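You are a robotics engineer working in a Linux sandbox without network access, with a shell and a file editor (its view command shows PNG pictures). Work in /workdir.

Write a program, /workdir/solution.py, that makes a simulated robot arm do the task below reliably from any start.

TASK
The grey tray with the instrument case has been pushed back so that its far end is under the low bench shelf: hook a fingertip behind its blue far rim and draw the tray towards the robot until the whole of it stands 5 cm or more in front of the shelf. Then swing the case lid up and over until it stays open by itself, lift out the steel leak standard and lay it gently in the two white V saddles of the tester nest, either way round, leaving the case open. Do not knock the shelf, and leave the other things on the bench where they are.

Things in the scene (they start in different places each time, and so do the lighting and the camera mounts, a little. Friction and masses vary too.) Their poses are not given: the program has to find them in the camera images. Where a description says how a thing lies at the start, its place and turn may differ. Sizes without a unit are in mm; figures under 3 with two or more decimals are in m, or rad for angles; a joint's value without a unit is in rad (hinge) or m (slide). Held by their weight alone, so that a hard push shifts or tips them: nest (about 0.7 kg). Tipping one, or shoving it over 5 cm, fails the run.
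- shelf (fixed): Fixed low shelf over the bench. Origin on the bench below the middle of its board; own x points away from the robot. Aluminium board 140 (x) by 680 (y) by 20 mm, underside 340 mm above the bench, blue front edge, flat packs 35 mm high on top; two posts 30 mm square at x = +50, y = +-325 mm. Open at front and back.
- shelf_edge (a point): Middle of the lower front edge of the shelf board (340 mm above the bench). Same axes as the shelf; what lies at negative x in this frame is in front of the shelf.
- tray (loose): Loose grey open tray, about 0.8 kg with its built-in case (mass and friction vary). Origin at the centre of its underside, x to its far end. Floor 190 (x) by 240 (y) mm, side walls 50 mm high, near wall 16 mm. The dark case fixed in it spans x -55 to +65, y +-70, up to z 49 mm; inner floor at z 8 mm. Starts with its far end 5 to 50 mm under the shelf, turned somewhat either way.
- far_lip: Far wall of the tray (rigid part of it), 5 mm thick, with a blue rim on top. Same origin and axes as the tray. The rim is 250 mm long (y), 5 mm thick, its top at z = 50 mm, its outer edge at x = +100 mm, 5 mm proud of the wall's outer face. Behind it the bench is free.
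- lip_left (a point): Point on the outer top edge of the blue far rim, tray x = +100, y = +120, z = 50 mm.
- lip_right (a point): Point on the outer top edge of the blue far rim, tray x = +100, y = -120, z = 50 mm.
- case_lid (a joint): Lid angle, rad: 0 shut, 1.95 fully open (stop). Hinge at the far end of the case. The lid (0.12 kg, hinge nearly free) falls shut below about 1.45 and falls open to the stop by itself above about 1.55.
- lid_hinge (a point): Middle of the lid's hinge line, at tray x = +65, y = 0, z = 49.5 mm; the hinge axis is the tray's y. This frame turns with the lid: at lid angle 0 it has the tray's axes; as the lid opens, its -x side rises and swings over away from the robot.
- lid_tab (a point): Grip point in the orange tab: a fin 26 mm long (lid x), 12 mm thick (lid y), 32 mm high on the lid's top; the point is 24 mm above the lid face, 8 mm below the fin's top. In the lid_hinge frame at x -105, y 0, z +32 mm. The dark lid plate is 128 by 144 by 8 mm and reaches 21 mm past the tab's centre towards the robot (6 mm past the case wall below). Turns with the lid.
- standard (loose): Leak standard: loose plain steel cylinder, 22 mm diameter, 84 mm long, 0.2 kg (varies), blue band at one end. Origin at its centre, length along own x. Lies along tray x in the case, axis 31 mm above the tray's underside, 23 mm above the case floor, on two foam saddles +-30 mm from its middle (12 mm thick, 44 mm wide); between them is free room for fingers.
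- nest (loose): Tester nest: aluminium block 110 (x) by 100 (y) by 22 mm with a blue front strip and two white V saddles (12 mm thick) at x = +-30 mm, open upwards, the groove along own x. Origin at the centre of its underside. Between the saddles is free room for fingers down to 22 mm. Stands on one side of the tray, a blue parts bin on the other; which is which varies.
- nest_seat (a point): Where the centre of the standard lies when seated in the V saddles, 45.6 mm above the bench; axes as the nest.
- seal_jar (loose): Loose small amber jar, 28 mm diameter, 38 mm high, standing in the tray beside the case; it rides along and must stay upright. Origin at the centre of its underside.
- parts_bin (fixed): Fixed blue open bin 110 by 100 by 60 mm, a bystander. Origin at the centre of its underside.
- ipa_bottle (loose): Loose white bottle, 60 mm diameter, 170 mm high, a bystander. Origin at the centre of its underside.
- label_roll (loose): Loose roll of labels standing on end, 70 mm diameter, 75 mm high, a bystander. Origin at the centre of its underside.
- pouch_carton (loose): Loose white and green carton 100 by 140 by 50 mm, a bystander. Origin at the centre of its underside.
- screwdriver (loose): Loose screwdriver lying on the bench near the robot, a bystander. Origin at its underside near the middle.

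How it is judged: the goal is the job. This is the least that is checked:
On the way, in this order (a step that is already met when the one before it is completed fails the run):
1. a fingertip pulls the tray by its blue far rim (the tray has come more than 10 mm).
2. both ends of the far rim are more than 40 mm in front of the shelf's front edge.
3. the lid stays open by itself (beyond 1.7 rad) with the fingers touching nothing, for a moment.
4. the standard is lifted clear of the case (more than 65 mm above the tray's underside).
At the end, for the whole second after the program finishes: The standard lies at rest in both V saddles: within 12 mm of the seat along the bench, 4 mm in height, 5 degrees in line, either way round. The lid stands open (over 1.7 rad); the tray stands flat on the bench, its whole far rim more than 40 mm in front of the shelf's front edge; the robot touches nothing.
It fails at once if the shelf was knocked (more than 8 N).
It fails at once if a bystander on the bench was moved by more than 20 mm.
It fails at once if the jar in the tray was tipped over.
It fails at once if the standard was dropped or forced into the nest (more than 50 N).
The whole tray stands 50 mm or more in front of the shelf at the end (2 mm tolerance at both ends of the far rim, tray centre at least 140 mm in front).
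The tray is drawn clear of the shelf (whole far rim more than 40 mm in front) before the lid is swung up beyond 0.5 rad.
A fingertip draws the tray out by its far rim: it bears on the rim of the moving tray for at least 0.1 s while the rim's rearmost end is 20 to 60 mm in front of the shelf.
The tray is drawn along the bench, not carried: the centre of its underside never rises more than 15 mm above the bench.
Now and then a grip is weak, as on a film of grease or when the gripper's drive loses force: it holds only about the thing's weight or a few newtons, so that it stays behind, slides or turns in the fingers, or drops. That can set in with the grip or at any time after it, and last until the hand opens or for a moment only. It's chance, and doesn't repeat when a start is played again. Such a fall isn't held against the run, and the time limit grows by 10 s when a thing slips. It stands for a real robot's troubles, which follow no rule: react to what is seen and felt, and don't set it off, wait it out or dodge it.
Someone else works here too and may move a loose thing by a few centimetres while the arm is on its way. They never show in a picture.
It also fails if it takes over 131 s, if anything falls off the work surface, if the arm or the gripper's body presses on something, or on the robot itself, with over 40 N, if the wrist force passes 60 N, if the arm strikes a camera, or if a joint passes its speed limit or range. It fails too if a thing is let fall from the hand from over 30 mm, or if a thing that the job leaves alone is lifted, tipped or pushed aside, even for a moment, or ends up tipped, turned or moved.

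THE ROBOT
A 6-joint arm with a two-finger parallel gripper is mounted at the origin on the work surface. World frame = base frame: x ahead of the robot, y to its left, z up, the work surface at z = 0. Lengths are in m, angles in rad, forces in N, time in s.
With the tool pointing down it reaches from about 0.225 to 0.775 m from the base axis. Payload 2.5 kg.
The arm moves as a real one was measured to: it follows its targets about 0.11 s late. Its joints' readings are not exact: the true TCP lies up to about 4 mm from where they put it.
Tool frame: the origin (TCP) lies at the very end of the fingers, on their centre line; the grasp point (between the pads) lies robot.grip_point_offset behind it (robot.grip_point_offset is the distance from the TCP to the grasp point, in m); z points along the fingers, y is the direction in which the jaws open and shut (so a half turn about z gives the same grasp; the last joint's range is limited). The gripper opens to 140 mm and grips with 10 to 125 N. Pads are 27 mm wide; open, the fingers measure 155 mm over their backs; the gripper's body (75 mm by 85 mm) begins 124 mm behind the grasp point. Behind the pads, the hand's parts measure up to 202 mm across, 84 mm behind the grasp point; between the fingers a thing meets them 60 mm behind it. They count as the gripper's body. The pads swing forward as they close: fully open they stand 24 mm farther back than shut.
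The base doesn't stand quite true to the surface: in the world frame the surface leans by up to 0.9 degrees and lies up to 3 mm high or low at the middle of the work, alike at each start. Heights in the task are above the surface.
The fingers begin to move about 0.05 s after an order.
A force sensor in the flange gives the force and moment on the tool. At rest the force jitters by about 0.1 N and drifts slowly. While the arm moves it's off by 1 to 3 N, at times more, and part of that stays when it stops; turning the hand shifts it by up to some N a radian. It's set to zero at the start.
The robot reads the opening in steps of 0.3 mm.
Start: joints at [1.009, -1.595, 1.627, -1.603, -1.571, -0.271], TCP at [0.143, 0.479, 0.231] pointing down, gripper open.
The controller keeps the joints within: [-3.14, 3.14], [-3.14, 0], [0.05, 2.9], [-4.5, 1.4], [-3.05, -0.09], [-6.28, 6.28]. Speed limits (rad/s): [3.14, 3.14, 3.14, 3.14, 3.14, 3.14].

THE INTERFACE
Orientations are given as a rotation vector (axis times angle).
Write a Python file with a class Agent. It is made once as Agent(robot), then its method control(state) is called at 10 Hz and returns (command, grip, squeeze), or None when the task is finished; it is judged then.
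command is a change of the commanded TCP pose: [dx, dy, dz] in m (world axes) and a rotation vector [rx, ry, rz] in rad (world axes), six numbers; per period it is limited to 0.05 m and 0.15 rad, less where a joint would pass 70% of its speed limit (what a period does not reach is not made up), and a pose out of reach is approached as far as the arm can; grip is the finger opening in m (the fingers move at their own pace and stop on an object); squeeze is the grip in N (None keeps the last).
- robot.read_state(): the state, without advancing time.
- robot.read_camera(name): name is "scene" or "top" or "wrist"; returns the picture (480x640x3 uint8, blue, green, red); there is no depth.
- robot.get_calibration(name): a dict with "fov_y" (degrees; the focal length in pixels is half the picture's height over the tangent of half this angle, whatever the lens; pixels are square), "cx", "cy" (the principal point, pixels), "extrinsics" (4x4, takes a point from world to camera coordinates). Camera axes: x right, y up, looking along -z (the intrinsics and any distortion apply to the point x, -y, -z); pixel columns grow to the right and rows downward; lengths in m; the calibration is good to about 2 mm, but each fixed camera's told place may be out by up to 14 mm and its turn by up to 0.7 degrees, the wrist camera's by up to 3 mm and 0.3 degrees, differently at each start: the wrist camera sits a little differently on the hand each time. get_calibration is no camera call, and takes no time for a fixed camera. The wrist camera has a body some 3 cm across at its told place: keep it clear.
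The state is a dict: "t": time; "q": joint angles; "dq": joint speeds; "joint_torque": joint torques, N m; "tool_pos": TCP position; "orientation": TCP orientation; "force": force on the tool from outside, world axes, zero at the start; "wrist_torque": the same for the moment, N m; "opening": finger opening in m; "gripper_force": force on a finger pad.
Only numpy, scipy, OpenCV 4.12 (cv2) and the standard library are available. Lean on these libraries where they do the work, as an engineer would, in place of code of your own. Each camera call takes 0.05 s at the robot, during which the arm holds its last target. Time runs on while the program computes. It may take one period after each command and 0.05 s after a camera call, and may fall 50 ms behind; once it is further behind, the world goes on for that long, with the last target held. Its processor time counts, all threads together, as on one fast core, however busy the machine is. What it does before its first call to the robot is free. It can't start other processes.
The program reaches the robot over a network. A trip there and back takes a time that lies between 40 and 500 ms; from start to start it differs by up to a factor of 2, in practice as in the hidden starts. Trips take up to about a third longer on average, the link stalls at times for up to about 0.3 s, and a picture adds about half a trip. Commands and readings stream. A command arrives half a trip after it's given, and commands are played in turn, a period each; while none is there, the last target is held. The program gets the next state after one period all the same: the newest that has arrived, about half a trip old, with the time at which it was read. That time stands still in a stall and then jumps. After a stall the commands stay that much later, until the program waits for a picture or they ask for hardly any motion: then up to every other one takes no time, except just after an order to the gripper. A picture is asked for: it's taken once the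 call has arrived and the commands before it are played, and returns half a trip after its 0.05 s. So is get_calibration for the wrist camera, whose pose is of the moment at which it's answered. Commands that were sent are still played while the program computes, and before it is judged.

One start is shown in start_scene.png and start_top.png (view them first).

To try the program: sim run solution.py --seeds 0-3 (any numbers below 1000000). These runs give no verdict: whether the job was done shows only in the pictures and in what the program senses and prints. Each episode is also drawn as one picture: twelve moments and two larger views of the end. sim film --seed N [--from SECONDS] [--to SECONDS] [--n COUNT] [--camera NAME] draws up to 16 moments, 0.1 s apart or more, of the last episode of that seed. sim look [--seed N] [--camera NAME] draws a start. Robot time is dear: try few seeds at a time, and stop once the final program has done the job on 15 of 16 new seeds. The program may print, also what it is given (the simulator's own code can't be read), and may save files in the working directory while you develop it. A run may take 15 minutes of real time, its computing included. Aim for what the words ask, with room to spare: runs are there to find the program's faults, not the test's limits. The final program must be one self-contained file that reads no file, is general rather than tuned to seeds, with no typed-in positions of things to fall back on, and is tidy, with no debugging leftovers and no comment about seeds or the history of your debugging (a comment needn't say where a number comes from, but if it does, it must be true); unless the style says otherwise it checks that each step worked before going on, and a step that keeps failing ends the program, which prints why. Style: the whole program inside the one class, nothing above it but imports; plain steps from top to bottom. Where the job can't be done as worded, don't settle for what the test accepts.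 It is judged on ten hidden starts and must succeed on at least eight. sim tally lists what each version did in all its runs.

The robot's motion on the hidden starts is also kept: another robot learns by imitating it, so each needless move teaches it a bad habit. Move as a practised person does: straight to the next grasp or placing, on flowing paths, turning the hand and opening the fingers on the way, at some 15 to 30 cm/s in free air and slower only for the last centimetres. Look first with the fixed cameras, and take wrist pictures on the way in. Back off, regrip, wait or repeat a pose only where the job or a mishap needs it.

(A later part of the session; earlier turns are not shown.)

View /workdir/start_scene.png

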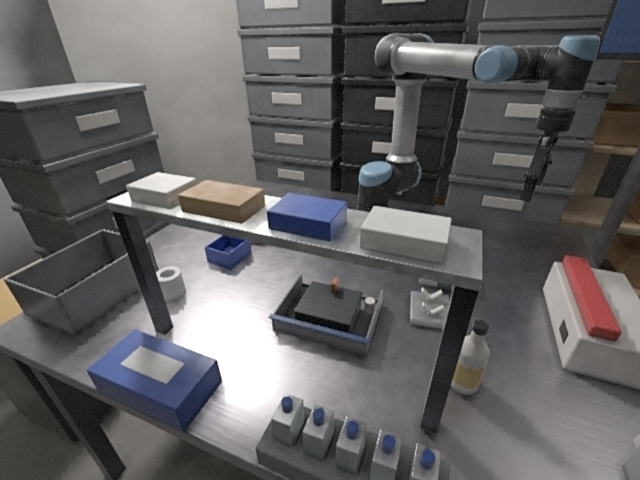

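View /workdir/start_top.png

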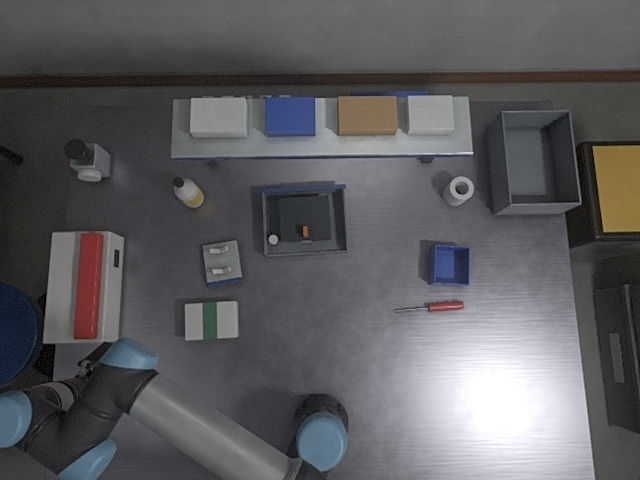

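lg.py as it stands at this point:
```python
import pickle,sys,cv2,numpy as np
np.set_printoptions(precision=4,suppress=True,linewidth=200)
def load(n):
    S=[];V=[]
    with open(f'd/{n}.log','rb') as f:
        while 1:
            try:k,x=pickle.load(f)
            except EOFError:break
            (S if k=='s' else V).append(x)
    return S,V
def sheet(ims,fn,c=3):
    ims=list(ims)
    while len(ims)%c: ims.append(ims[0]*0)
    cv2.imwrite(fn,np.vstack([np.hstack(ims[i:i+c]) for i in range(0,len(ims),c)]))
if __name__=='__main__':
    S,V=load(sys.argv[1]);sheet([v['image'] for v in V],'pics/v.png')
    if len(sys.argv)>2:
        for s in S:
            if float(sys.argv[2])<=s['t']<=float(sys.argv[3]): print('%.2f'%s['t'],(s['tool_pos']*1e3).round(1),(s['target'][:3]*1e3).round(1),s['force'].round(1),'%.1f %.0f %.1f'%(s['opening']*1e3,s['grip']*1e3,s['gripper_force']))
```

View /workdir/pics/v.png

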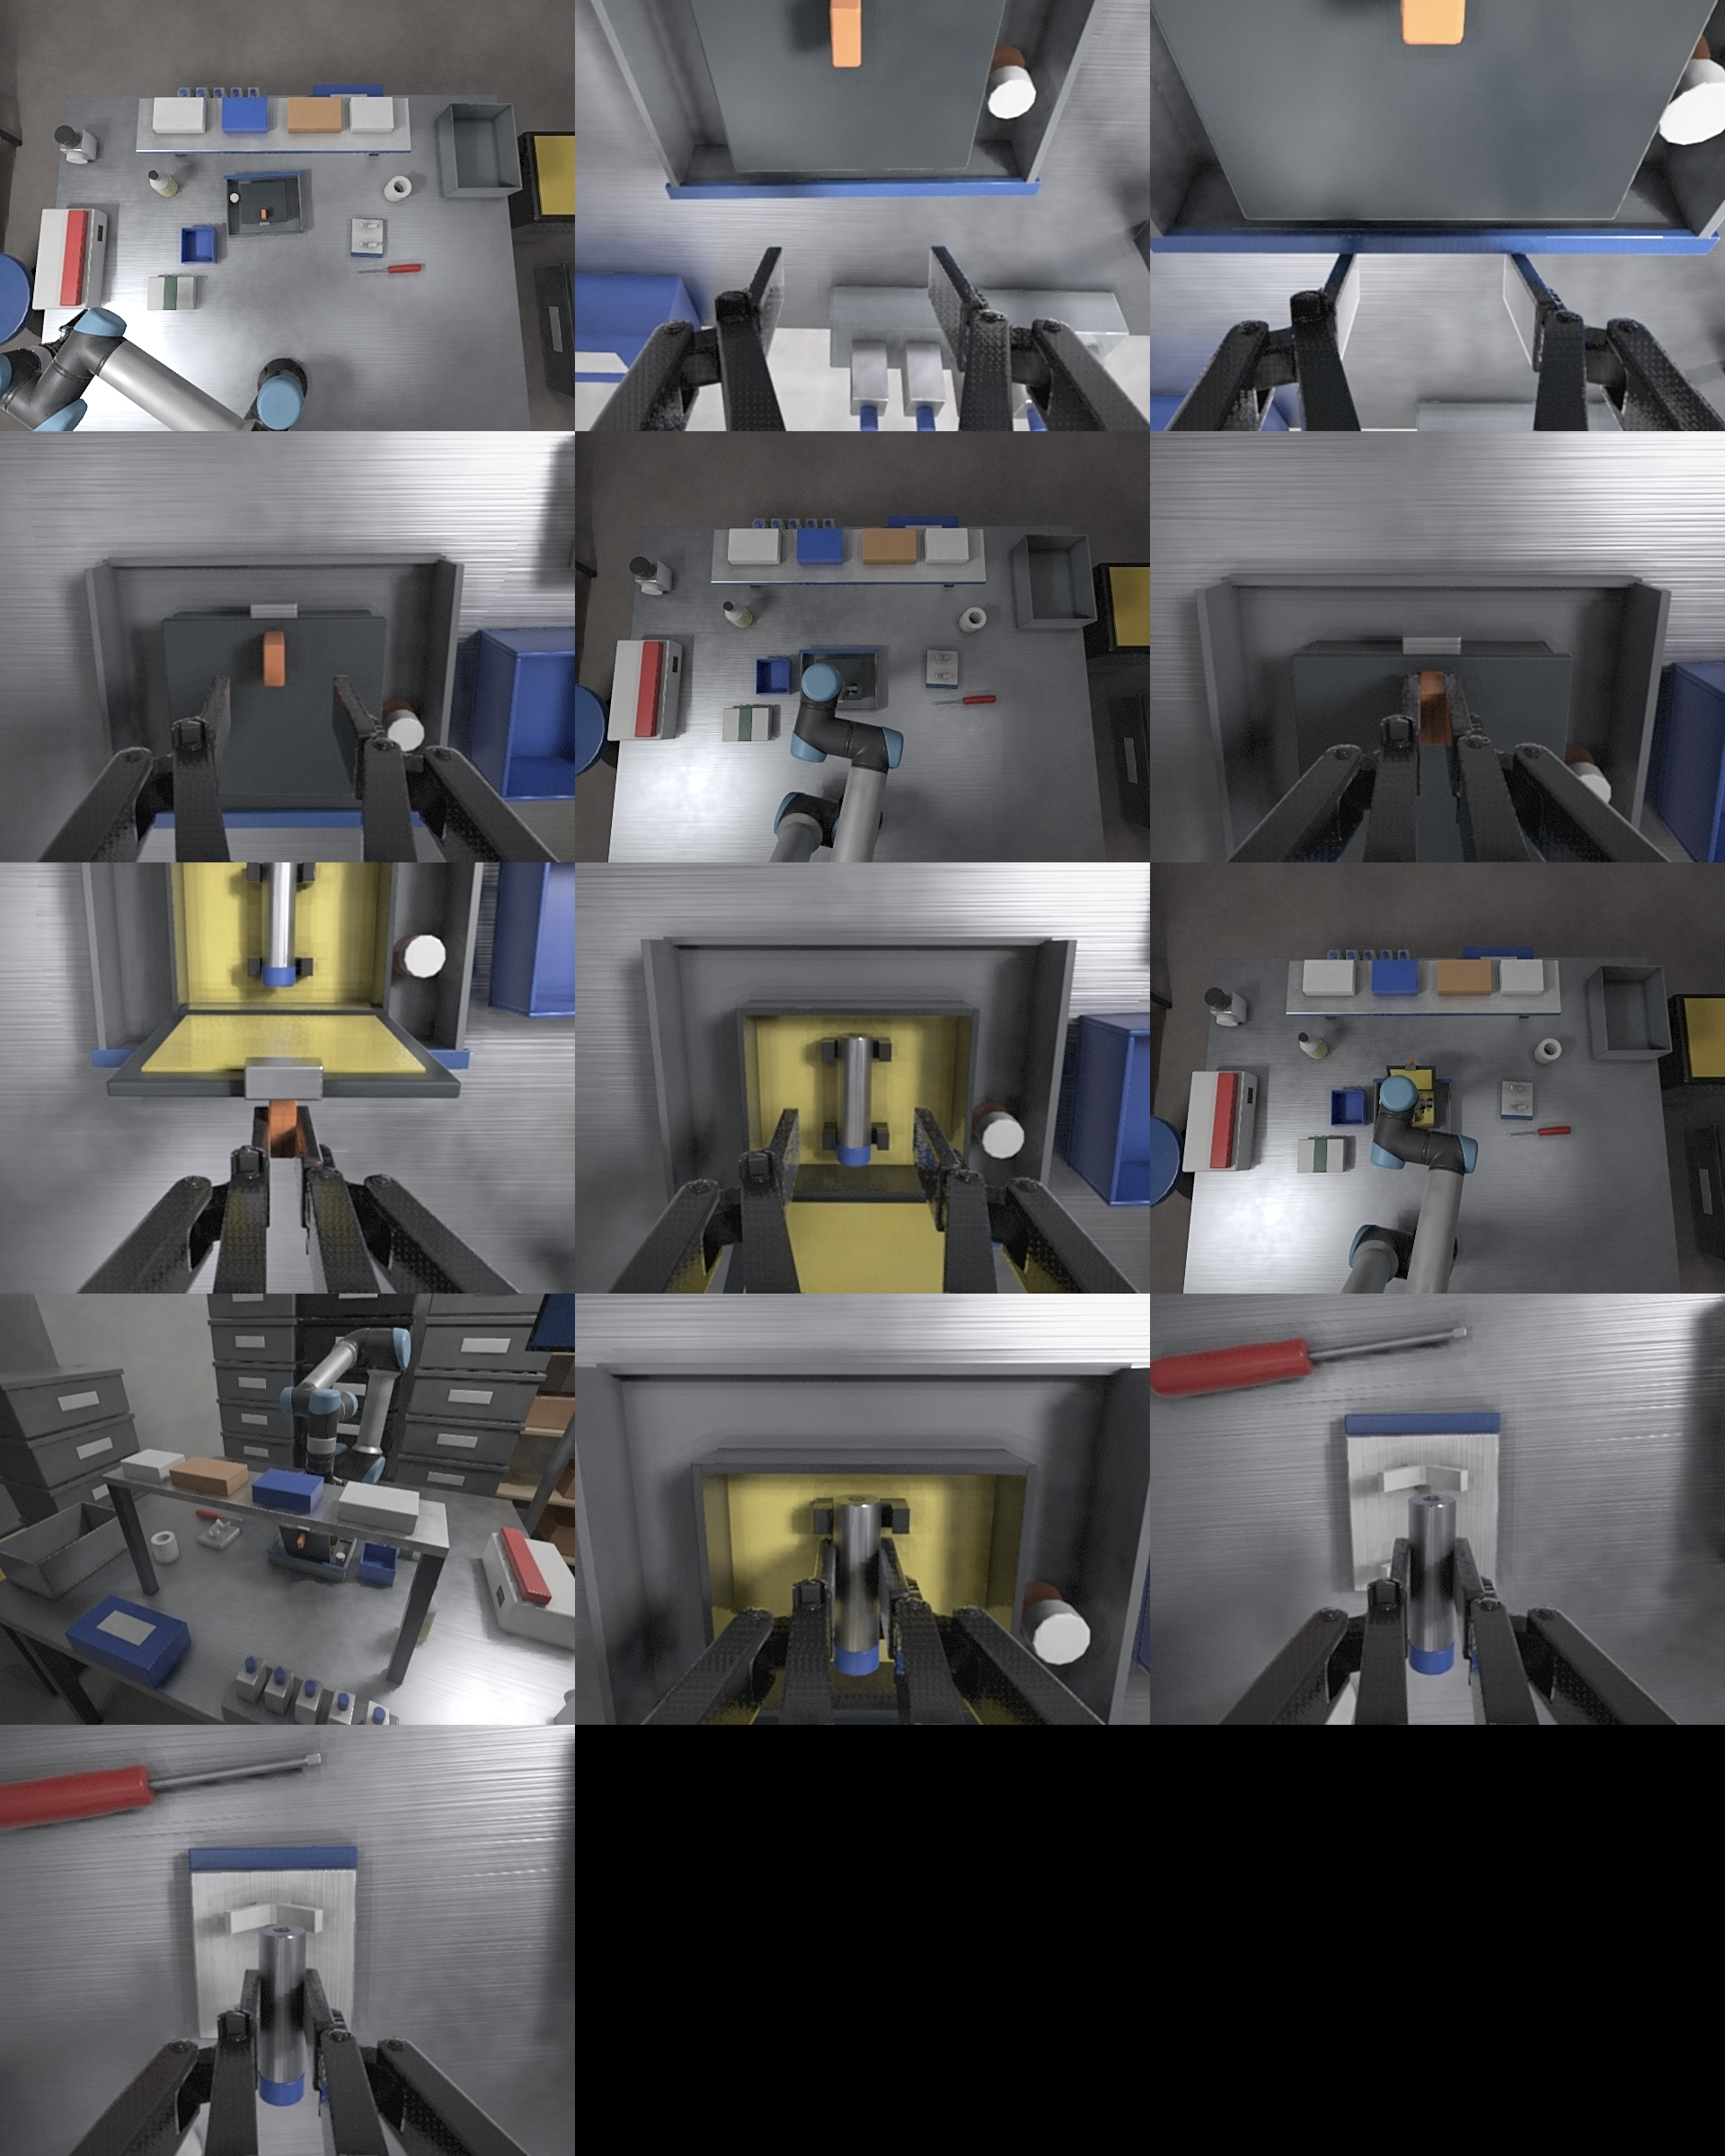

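```bash
cd /workdir; cat > z.py <<'E'
from lg import *
S,V=load('r0')
def crop(i,x,y): return cv2.resize(V[i]['image'][y:y+160,x:x+220],None,fx=4,fy=4,interpolation=cv2.INTER_CUBIC)
sheet([crop(1,70,110),crop(3,200,170),crop(7,170,130),crop(7,210,240),crop(11,195,110),crop(11,200,300)],'pics/z.png',2)
E
python3 z.py
```

View /workdir/pics/z.png

View /workdir/pics/film_13_0.png

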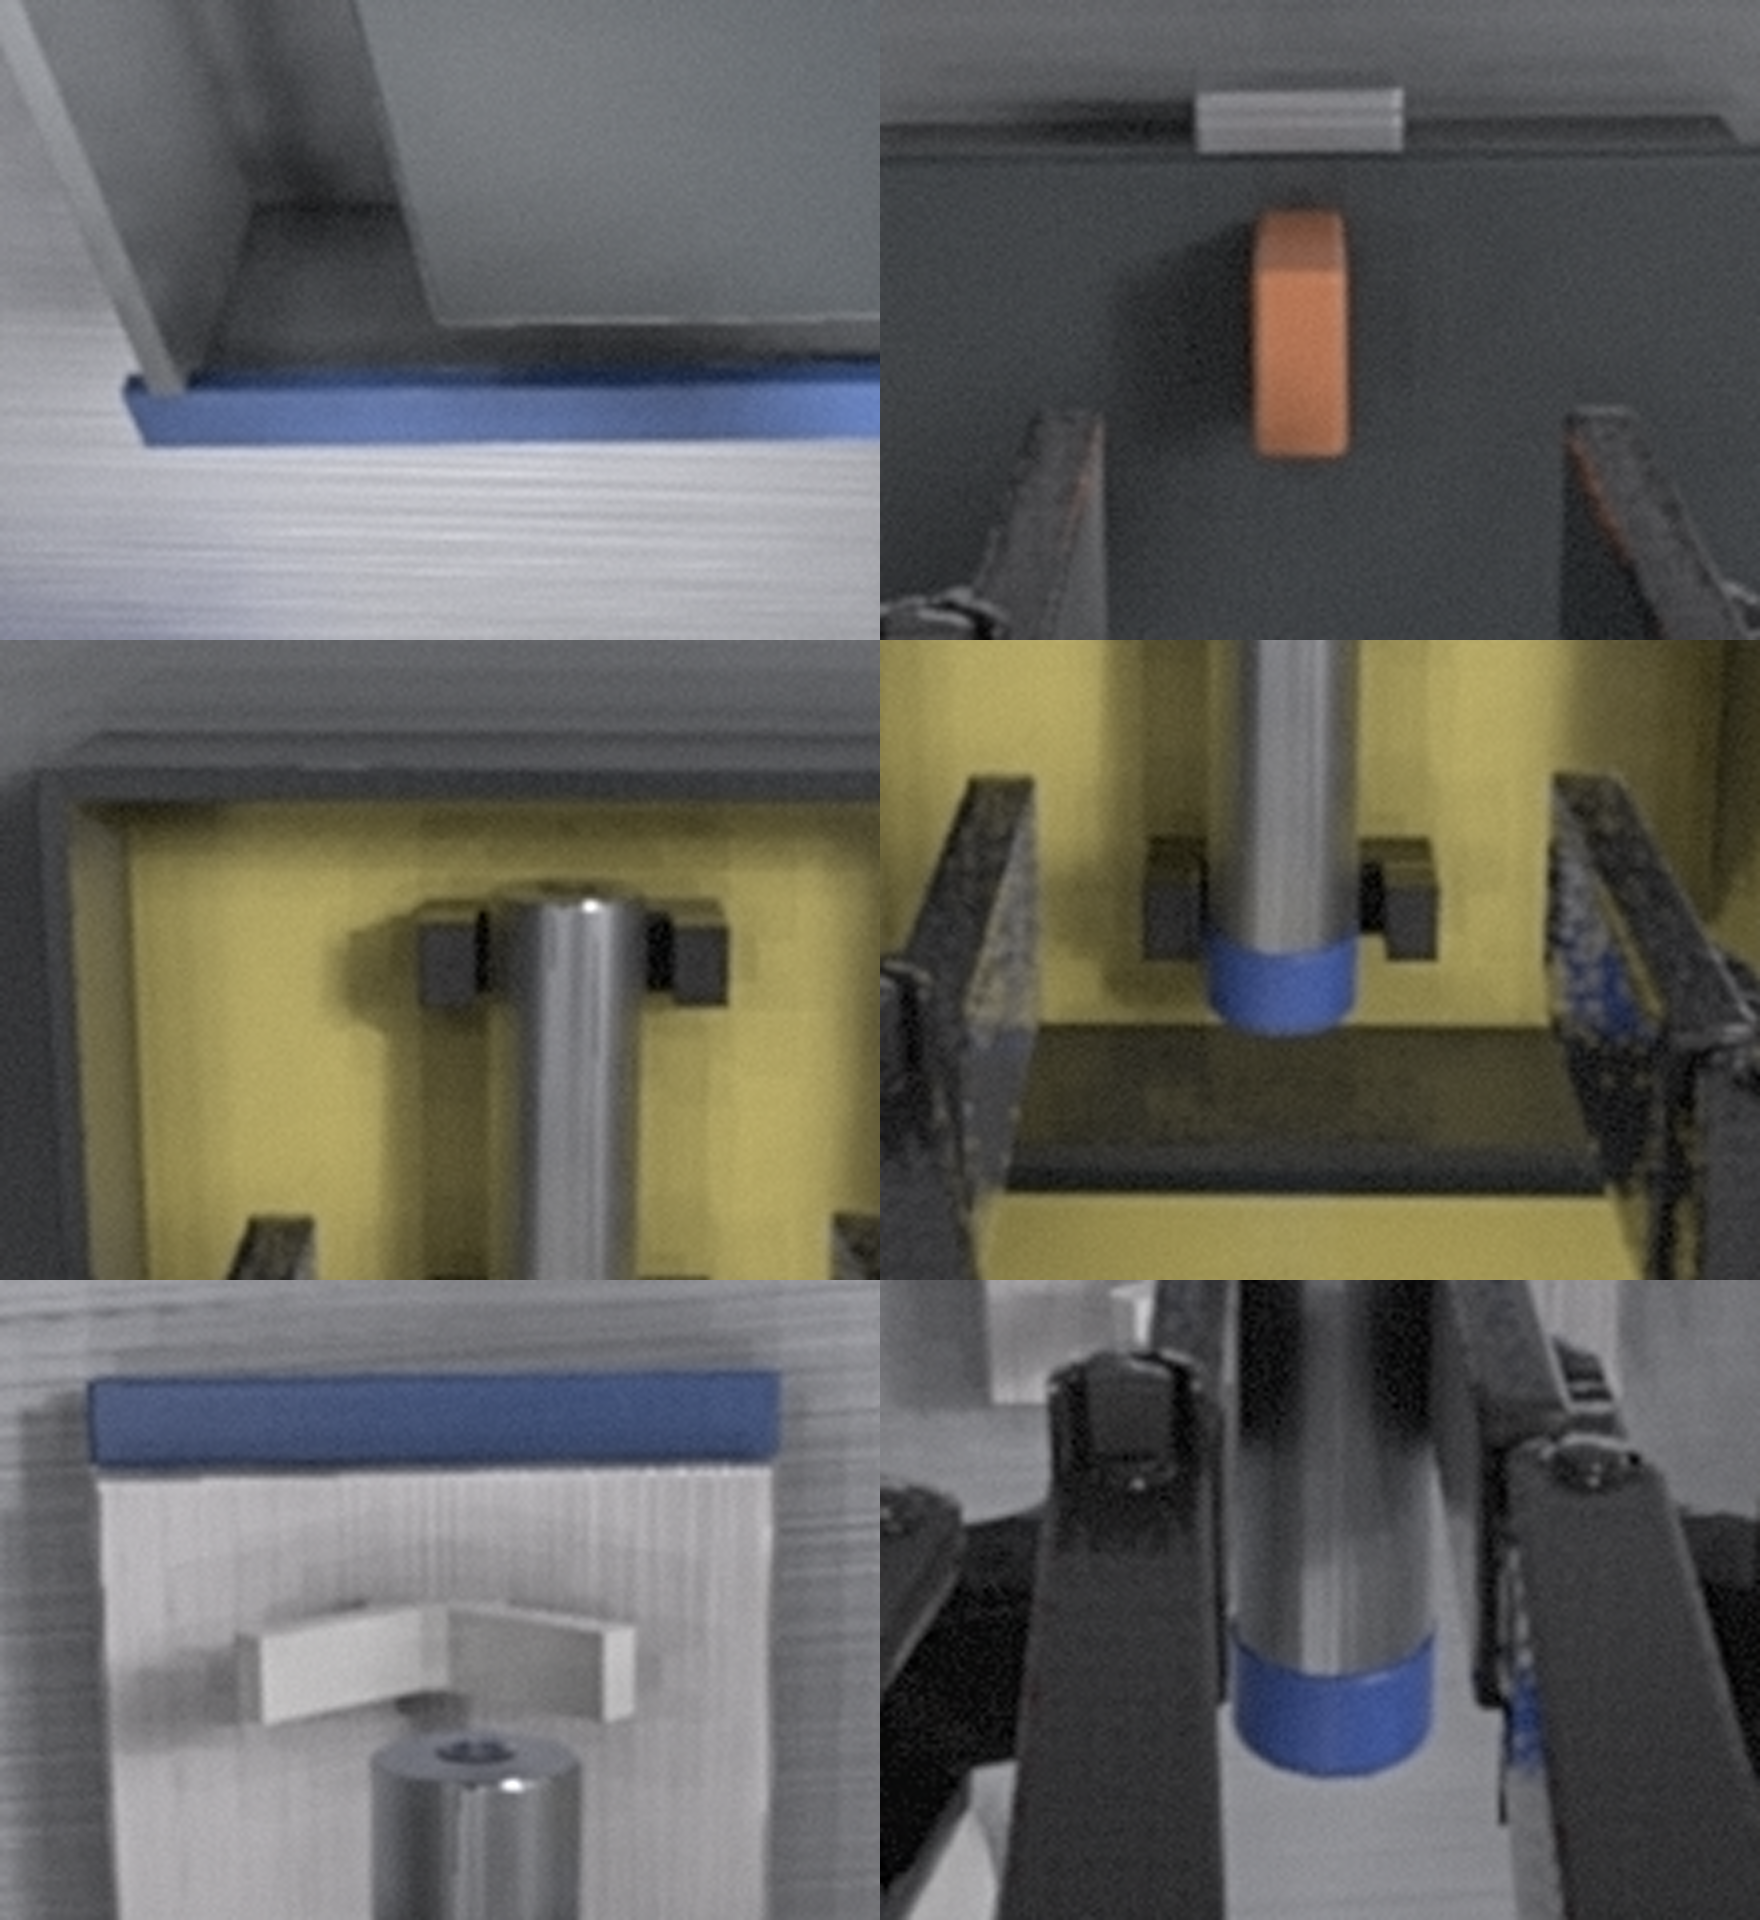

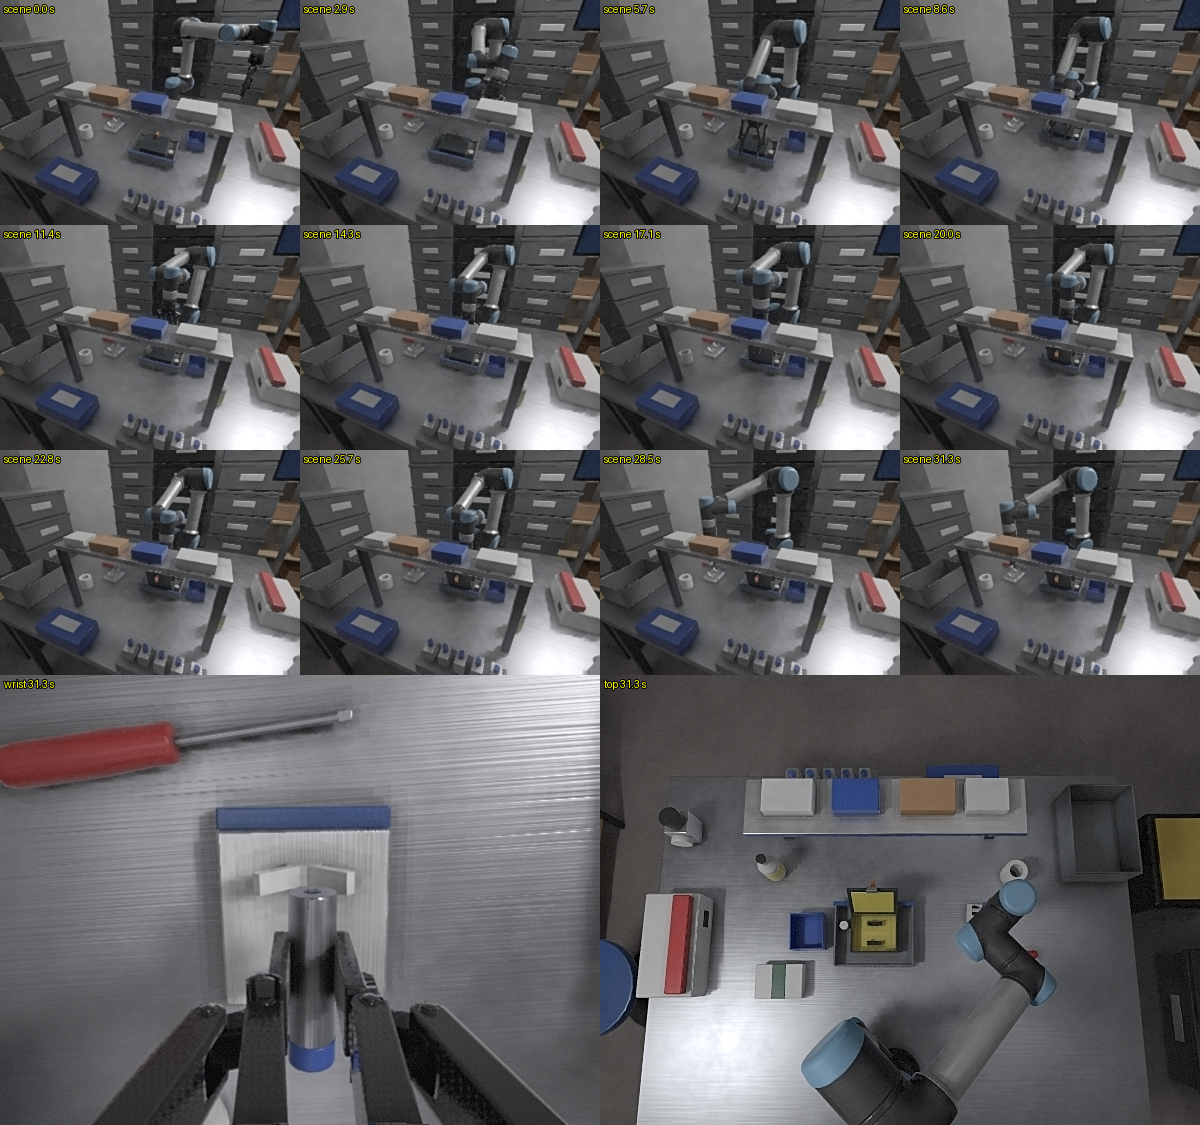

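```bash
cd /workdir; cat > g.py <<'E'
from lg import *
from scipy.ndimage import map_coordinates,gaussian_filter1d
S,V=load('r0')
def back(v,px,z):
    px=np.atleast_2d(px)
    d=np.c_[(px-v['centre'])/v['f'],np.ones(len(px))]@v['pose'][:3,:3].T
    return (v['pose'][:3,3]+d*((z-v['pose'][2,3])/d[:,2:]))[0]*1e3
def e(i,x,y,ax,w,r=4):
    im=V[i]['image'].astype(float)@np.array(w);t=np.arange(-r-3,r+3,.1)
    p=np.mean([map_coordinates(im,[y+t,x+0*t+k] if ax else [y+0*t+k,x+t],order=1) for k in range(-2,3)],0)
    g=abs(gaussian_filter1d(p,8,order=1));g[abs(t)>r]=0;d=t[g.argmax()]
    return np.array([x,y+d] if ax else [x+d,y])
B=(1,0,-1);L=(.1,.6,.3);Y=(-1,1,0)
def pr(n,i,x,y,ax,w,z):
    p=e(i,x,y,ax,w);print(n,p.round(1),back(V[i],p,z).round(1))
for w in (B,L):
  pr('stripL',11,218,145,0,w,.022);pr('stripR',11,390,144,0,w,.022);pr('strip near',11,304,134,1,w,0);pr('strip far',11,304,156,1,w,.022)
pr('blockL',11,220,165,0,L,.022);pr('blockR',11,388,165,0,L,.022);pr('block far',11,233,330,1,L,.022);pr('block near',11,226,157,1,L,.022)
pr('VL',11,260,210,0,L,.05);pr('VR',11,346,208,0,L,.05);pr('Vn',11,350,196,1,L,.05);pr('Vf',11,350,220,1,L,.05)
print(V[11]['target'],V[11]['pose'][:3,3])
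pr('bandL',11,288,404,0,B,.113);pr('bandR',11,338,404,0,B,.113);pr('band n',11,313,398,1,B,.124);pr('band f',11,313,424,1,B,.124)
print(V[7]['target'])
pr('bandL',7,292,322,0,B,.031);pr('bandR',7,329,322,0,B,.031);pr('band n',7,311,318,1,B,.042);pr('band f',7,311,338,1,B,.042);pr('end',7,311,195,1,L,.042)
pr('yel near',7,250,170,1,Y,.049);pr('yel near',7,380,170,1,Y,.049);pr('floor far',7,270,336,1,Y,.008);pr('floorL',7,204,230,0,Y,.008);pr('floorR',7,421,230,0,Y,.008)
pr('sadL',7,274,211,0,Y,.03);pr('sadR',7,352,211,0,Y,.03);pr('sadL',7,276,310,0,Y,.03);pr('sadR',7,349,310,0,Y,.03);pr('sad f',7,345,221,1,Y,.03);pr('sad f',7,343,319,1,Y,.03)
print(V[3]['target'])
pr('tabL',3,294,260,0,B,.0895);pr('tabR',3,317,260,0,B,.0895);pr('tab f',3,305,284,1,B,.0895);pr('tab n',3,305,223,1,B,.0575);pr('rim o',3,305,441,1,B,.05);pr('rim i',3,305,422,1,B,.045)
print(V[1]['target'])
pr('rimL',1,104,214,0,B,.05);pr('rimR',1,516,209,0,B,.05);pr('rim o',1,310,219,1,B,.05);pr('rim i',1,310,201,1,B,.045);pr('tab f',1,303,74,1,B,.0895)
E
python3 g.py
```

```text
stripL [216.8 145. ] [ 388.2 -319.2   22. ]
stripR [389.2 144. ] [ 393.8 -223.9   22. ]
strip near [304.  133.1] [ 386.3 -270.5    0. ]
strip far [304.  155.4] [ 397.  -271.4   22. ]
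stripL [218.5 145. ] [ 388.3 -318.3   22. ]
stripR [389.6 144. ] [ 393.8 -223.7   22. ]
strip near [304. 133.] [ 386.2 -270.5    0. ]
strip far [304.  157.6] [ 398.3 -271.5   22. ]
blockL [219.6 165. ] [ 399.3 -318.8   22. ]
blockR [387.4 165. ] [ 405.4 -225.2   22. ]
block far [233.  330.2] [ 499.2 -320.8   22. ]
block near [226.  159.7] [ 396.6 -314.9   22. ]
VL [259.9 210. ] [ 420.7 -295.9   50. ]
VR [345.4 208. ] [ 422.5 -251.7   50. ]
Vn [350.  196.1] [ 416.4 -249.1   50. ]
Vf [350.  218.9] [ 428.4 -249.6   50. ]
[ 0.4508 -0.2708  0.1    -0.064   0.    ] [ 0.3657 -0.2716  0.3232]
bandL [288.4 404. ] [ 495.4 -285.   113. ]
bandR [337.5 404. ] [ 496.7 -263.5  113. ]
band n [313.  398.6] [ 486.7 -274.   124. ]
band f [313.  423.5] [ 498.4 -274.7  124. ]
[0.4109 0.0584 0.1    0.     0.    ]
bandL [291.6 322. ] [453.5  47.1  31. ]
bandR [328.6 322. ] [453.5  68.7  31. ]
band n [311. 318.] [446.3  58.2  42. ]
band f [311.  337.7] [458.3  58.2  42. ]
end [311.  196.2] [376.9  57.8  42. ]
yel near [250.  169.8] [362.   26.5  49. ]
yel near [380.  170.2] [362.2  92.8  49. ]
floor far [270.  335.6] [472.8  32.9   8. ]
floorL [204.2 230. ] [403.7  -5.8   8. ]
floorR [420.9 230. ] [403.7 124.9   8. ]
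sadL [274. 211.] [387.4  37.5  30. ]
sadR [351.7 211. ] [387.4  80.8  30. ]
sadL [275.2 310. ] [446.3  37.5  30. ]
sadR [349. 310.] [446.4  80.6  30. ]
sad f [345.  221.2] [393.2  77.1  30. ]
sad f [343.  319.7] [452.5  77.2  30. ]
[0.3659 0.0584 0.135  0.     0.    ]
tabL [293.5 260. ] [363.4  48.6  89.5]
tabR [316.2 260. ] [363.4  60.5  89.5]
tab f [305.  283.4] [376.3  54.6  89.5]
tab n [305.  222.5] [350.7  54.9  57.5]
rim o [305. 441.] [499.6  55.2  50. ]
rim i [305.  421.6] [488.5  55.2  45. ]
[0.6099 0.0601 0.135  0.0407 0.61  ]
rimL [102.8 214. ] [653.4 -62.6  50. ]
rimR [515.9 209. ] [639.1 182.8  50. ]
rim o [310.  219.1] [652.9  61.5  50. ]
rim i [310.  200.2] [641.7  61.   45. ]
tab f [303.   74.2] [528.2  51.6  89.5]
```

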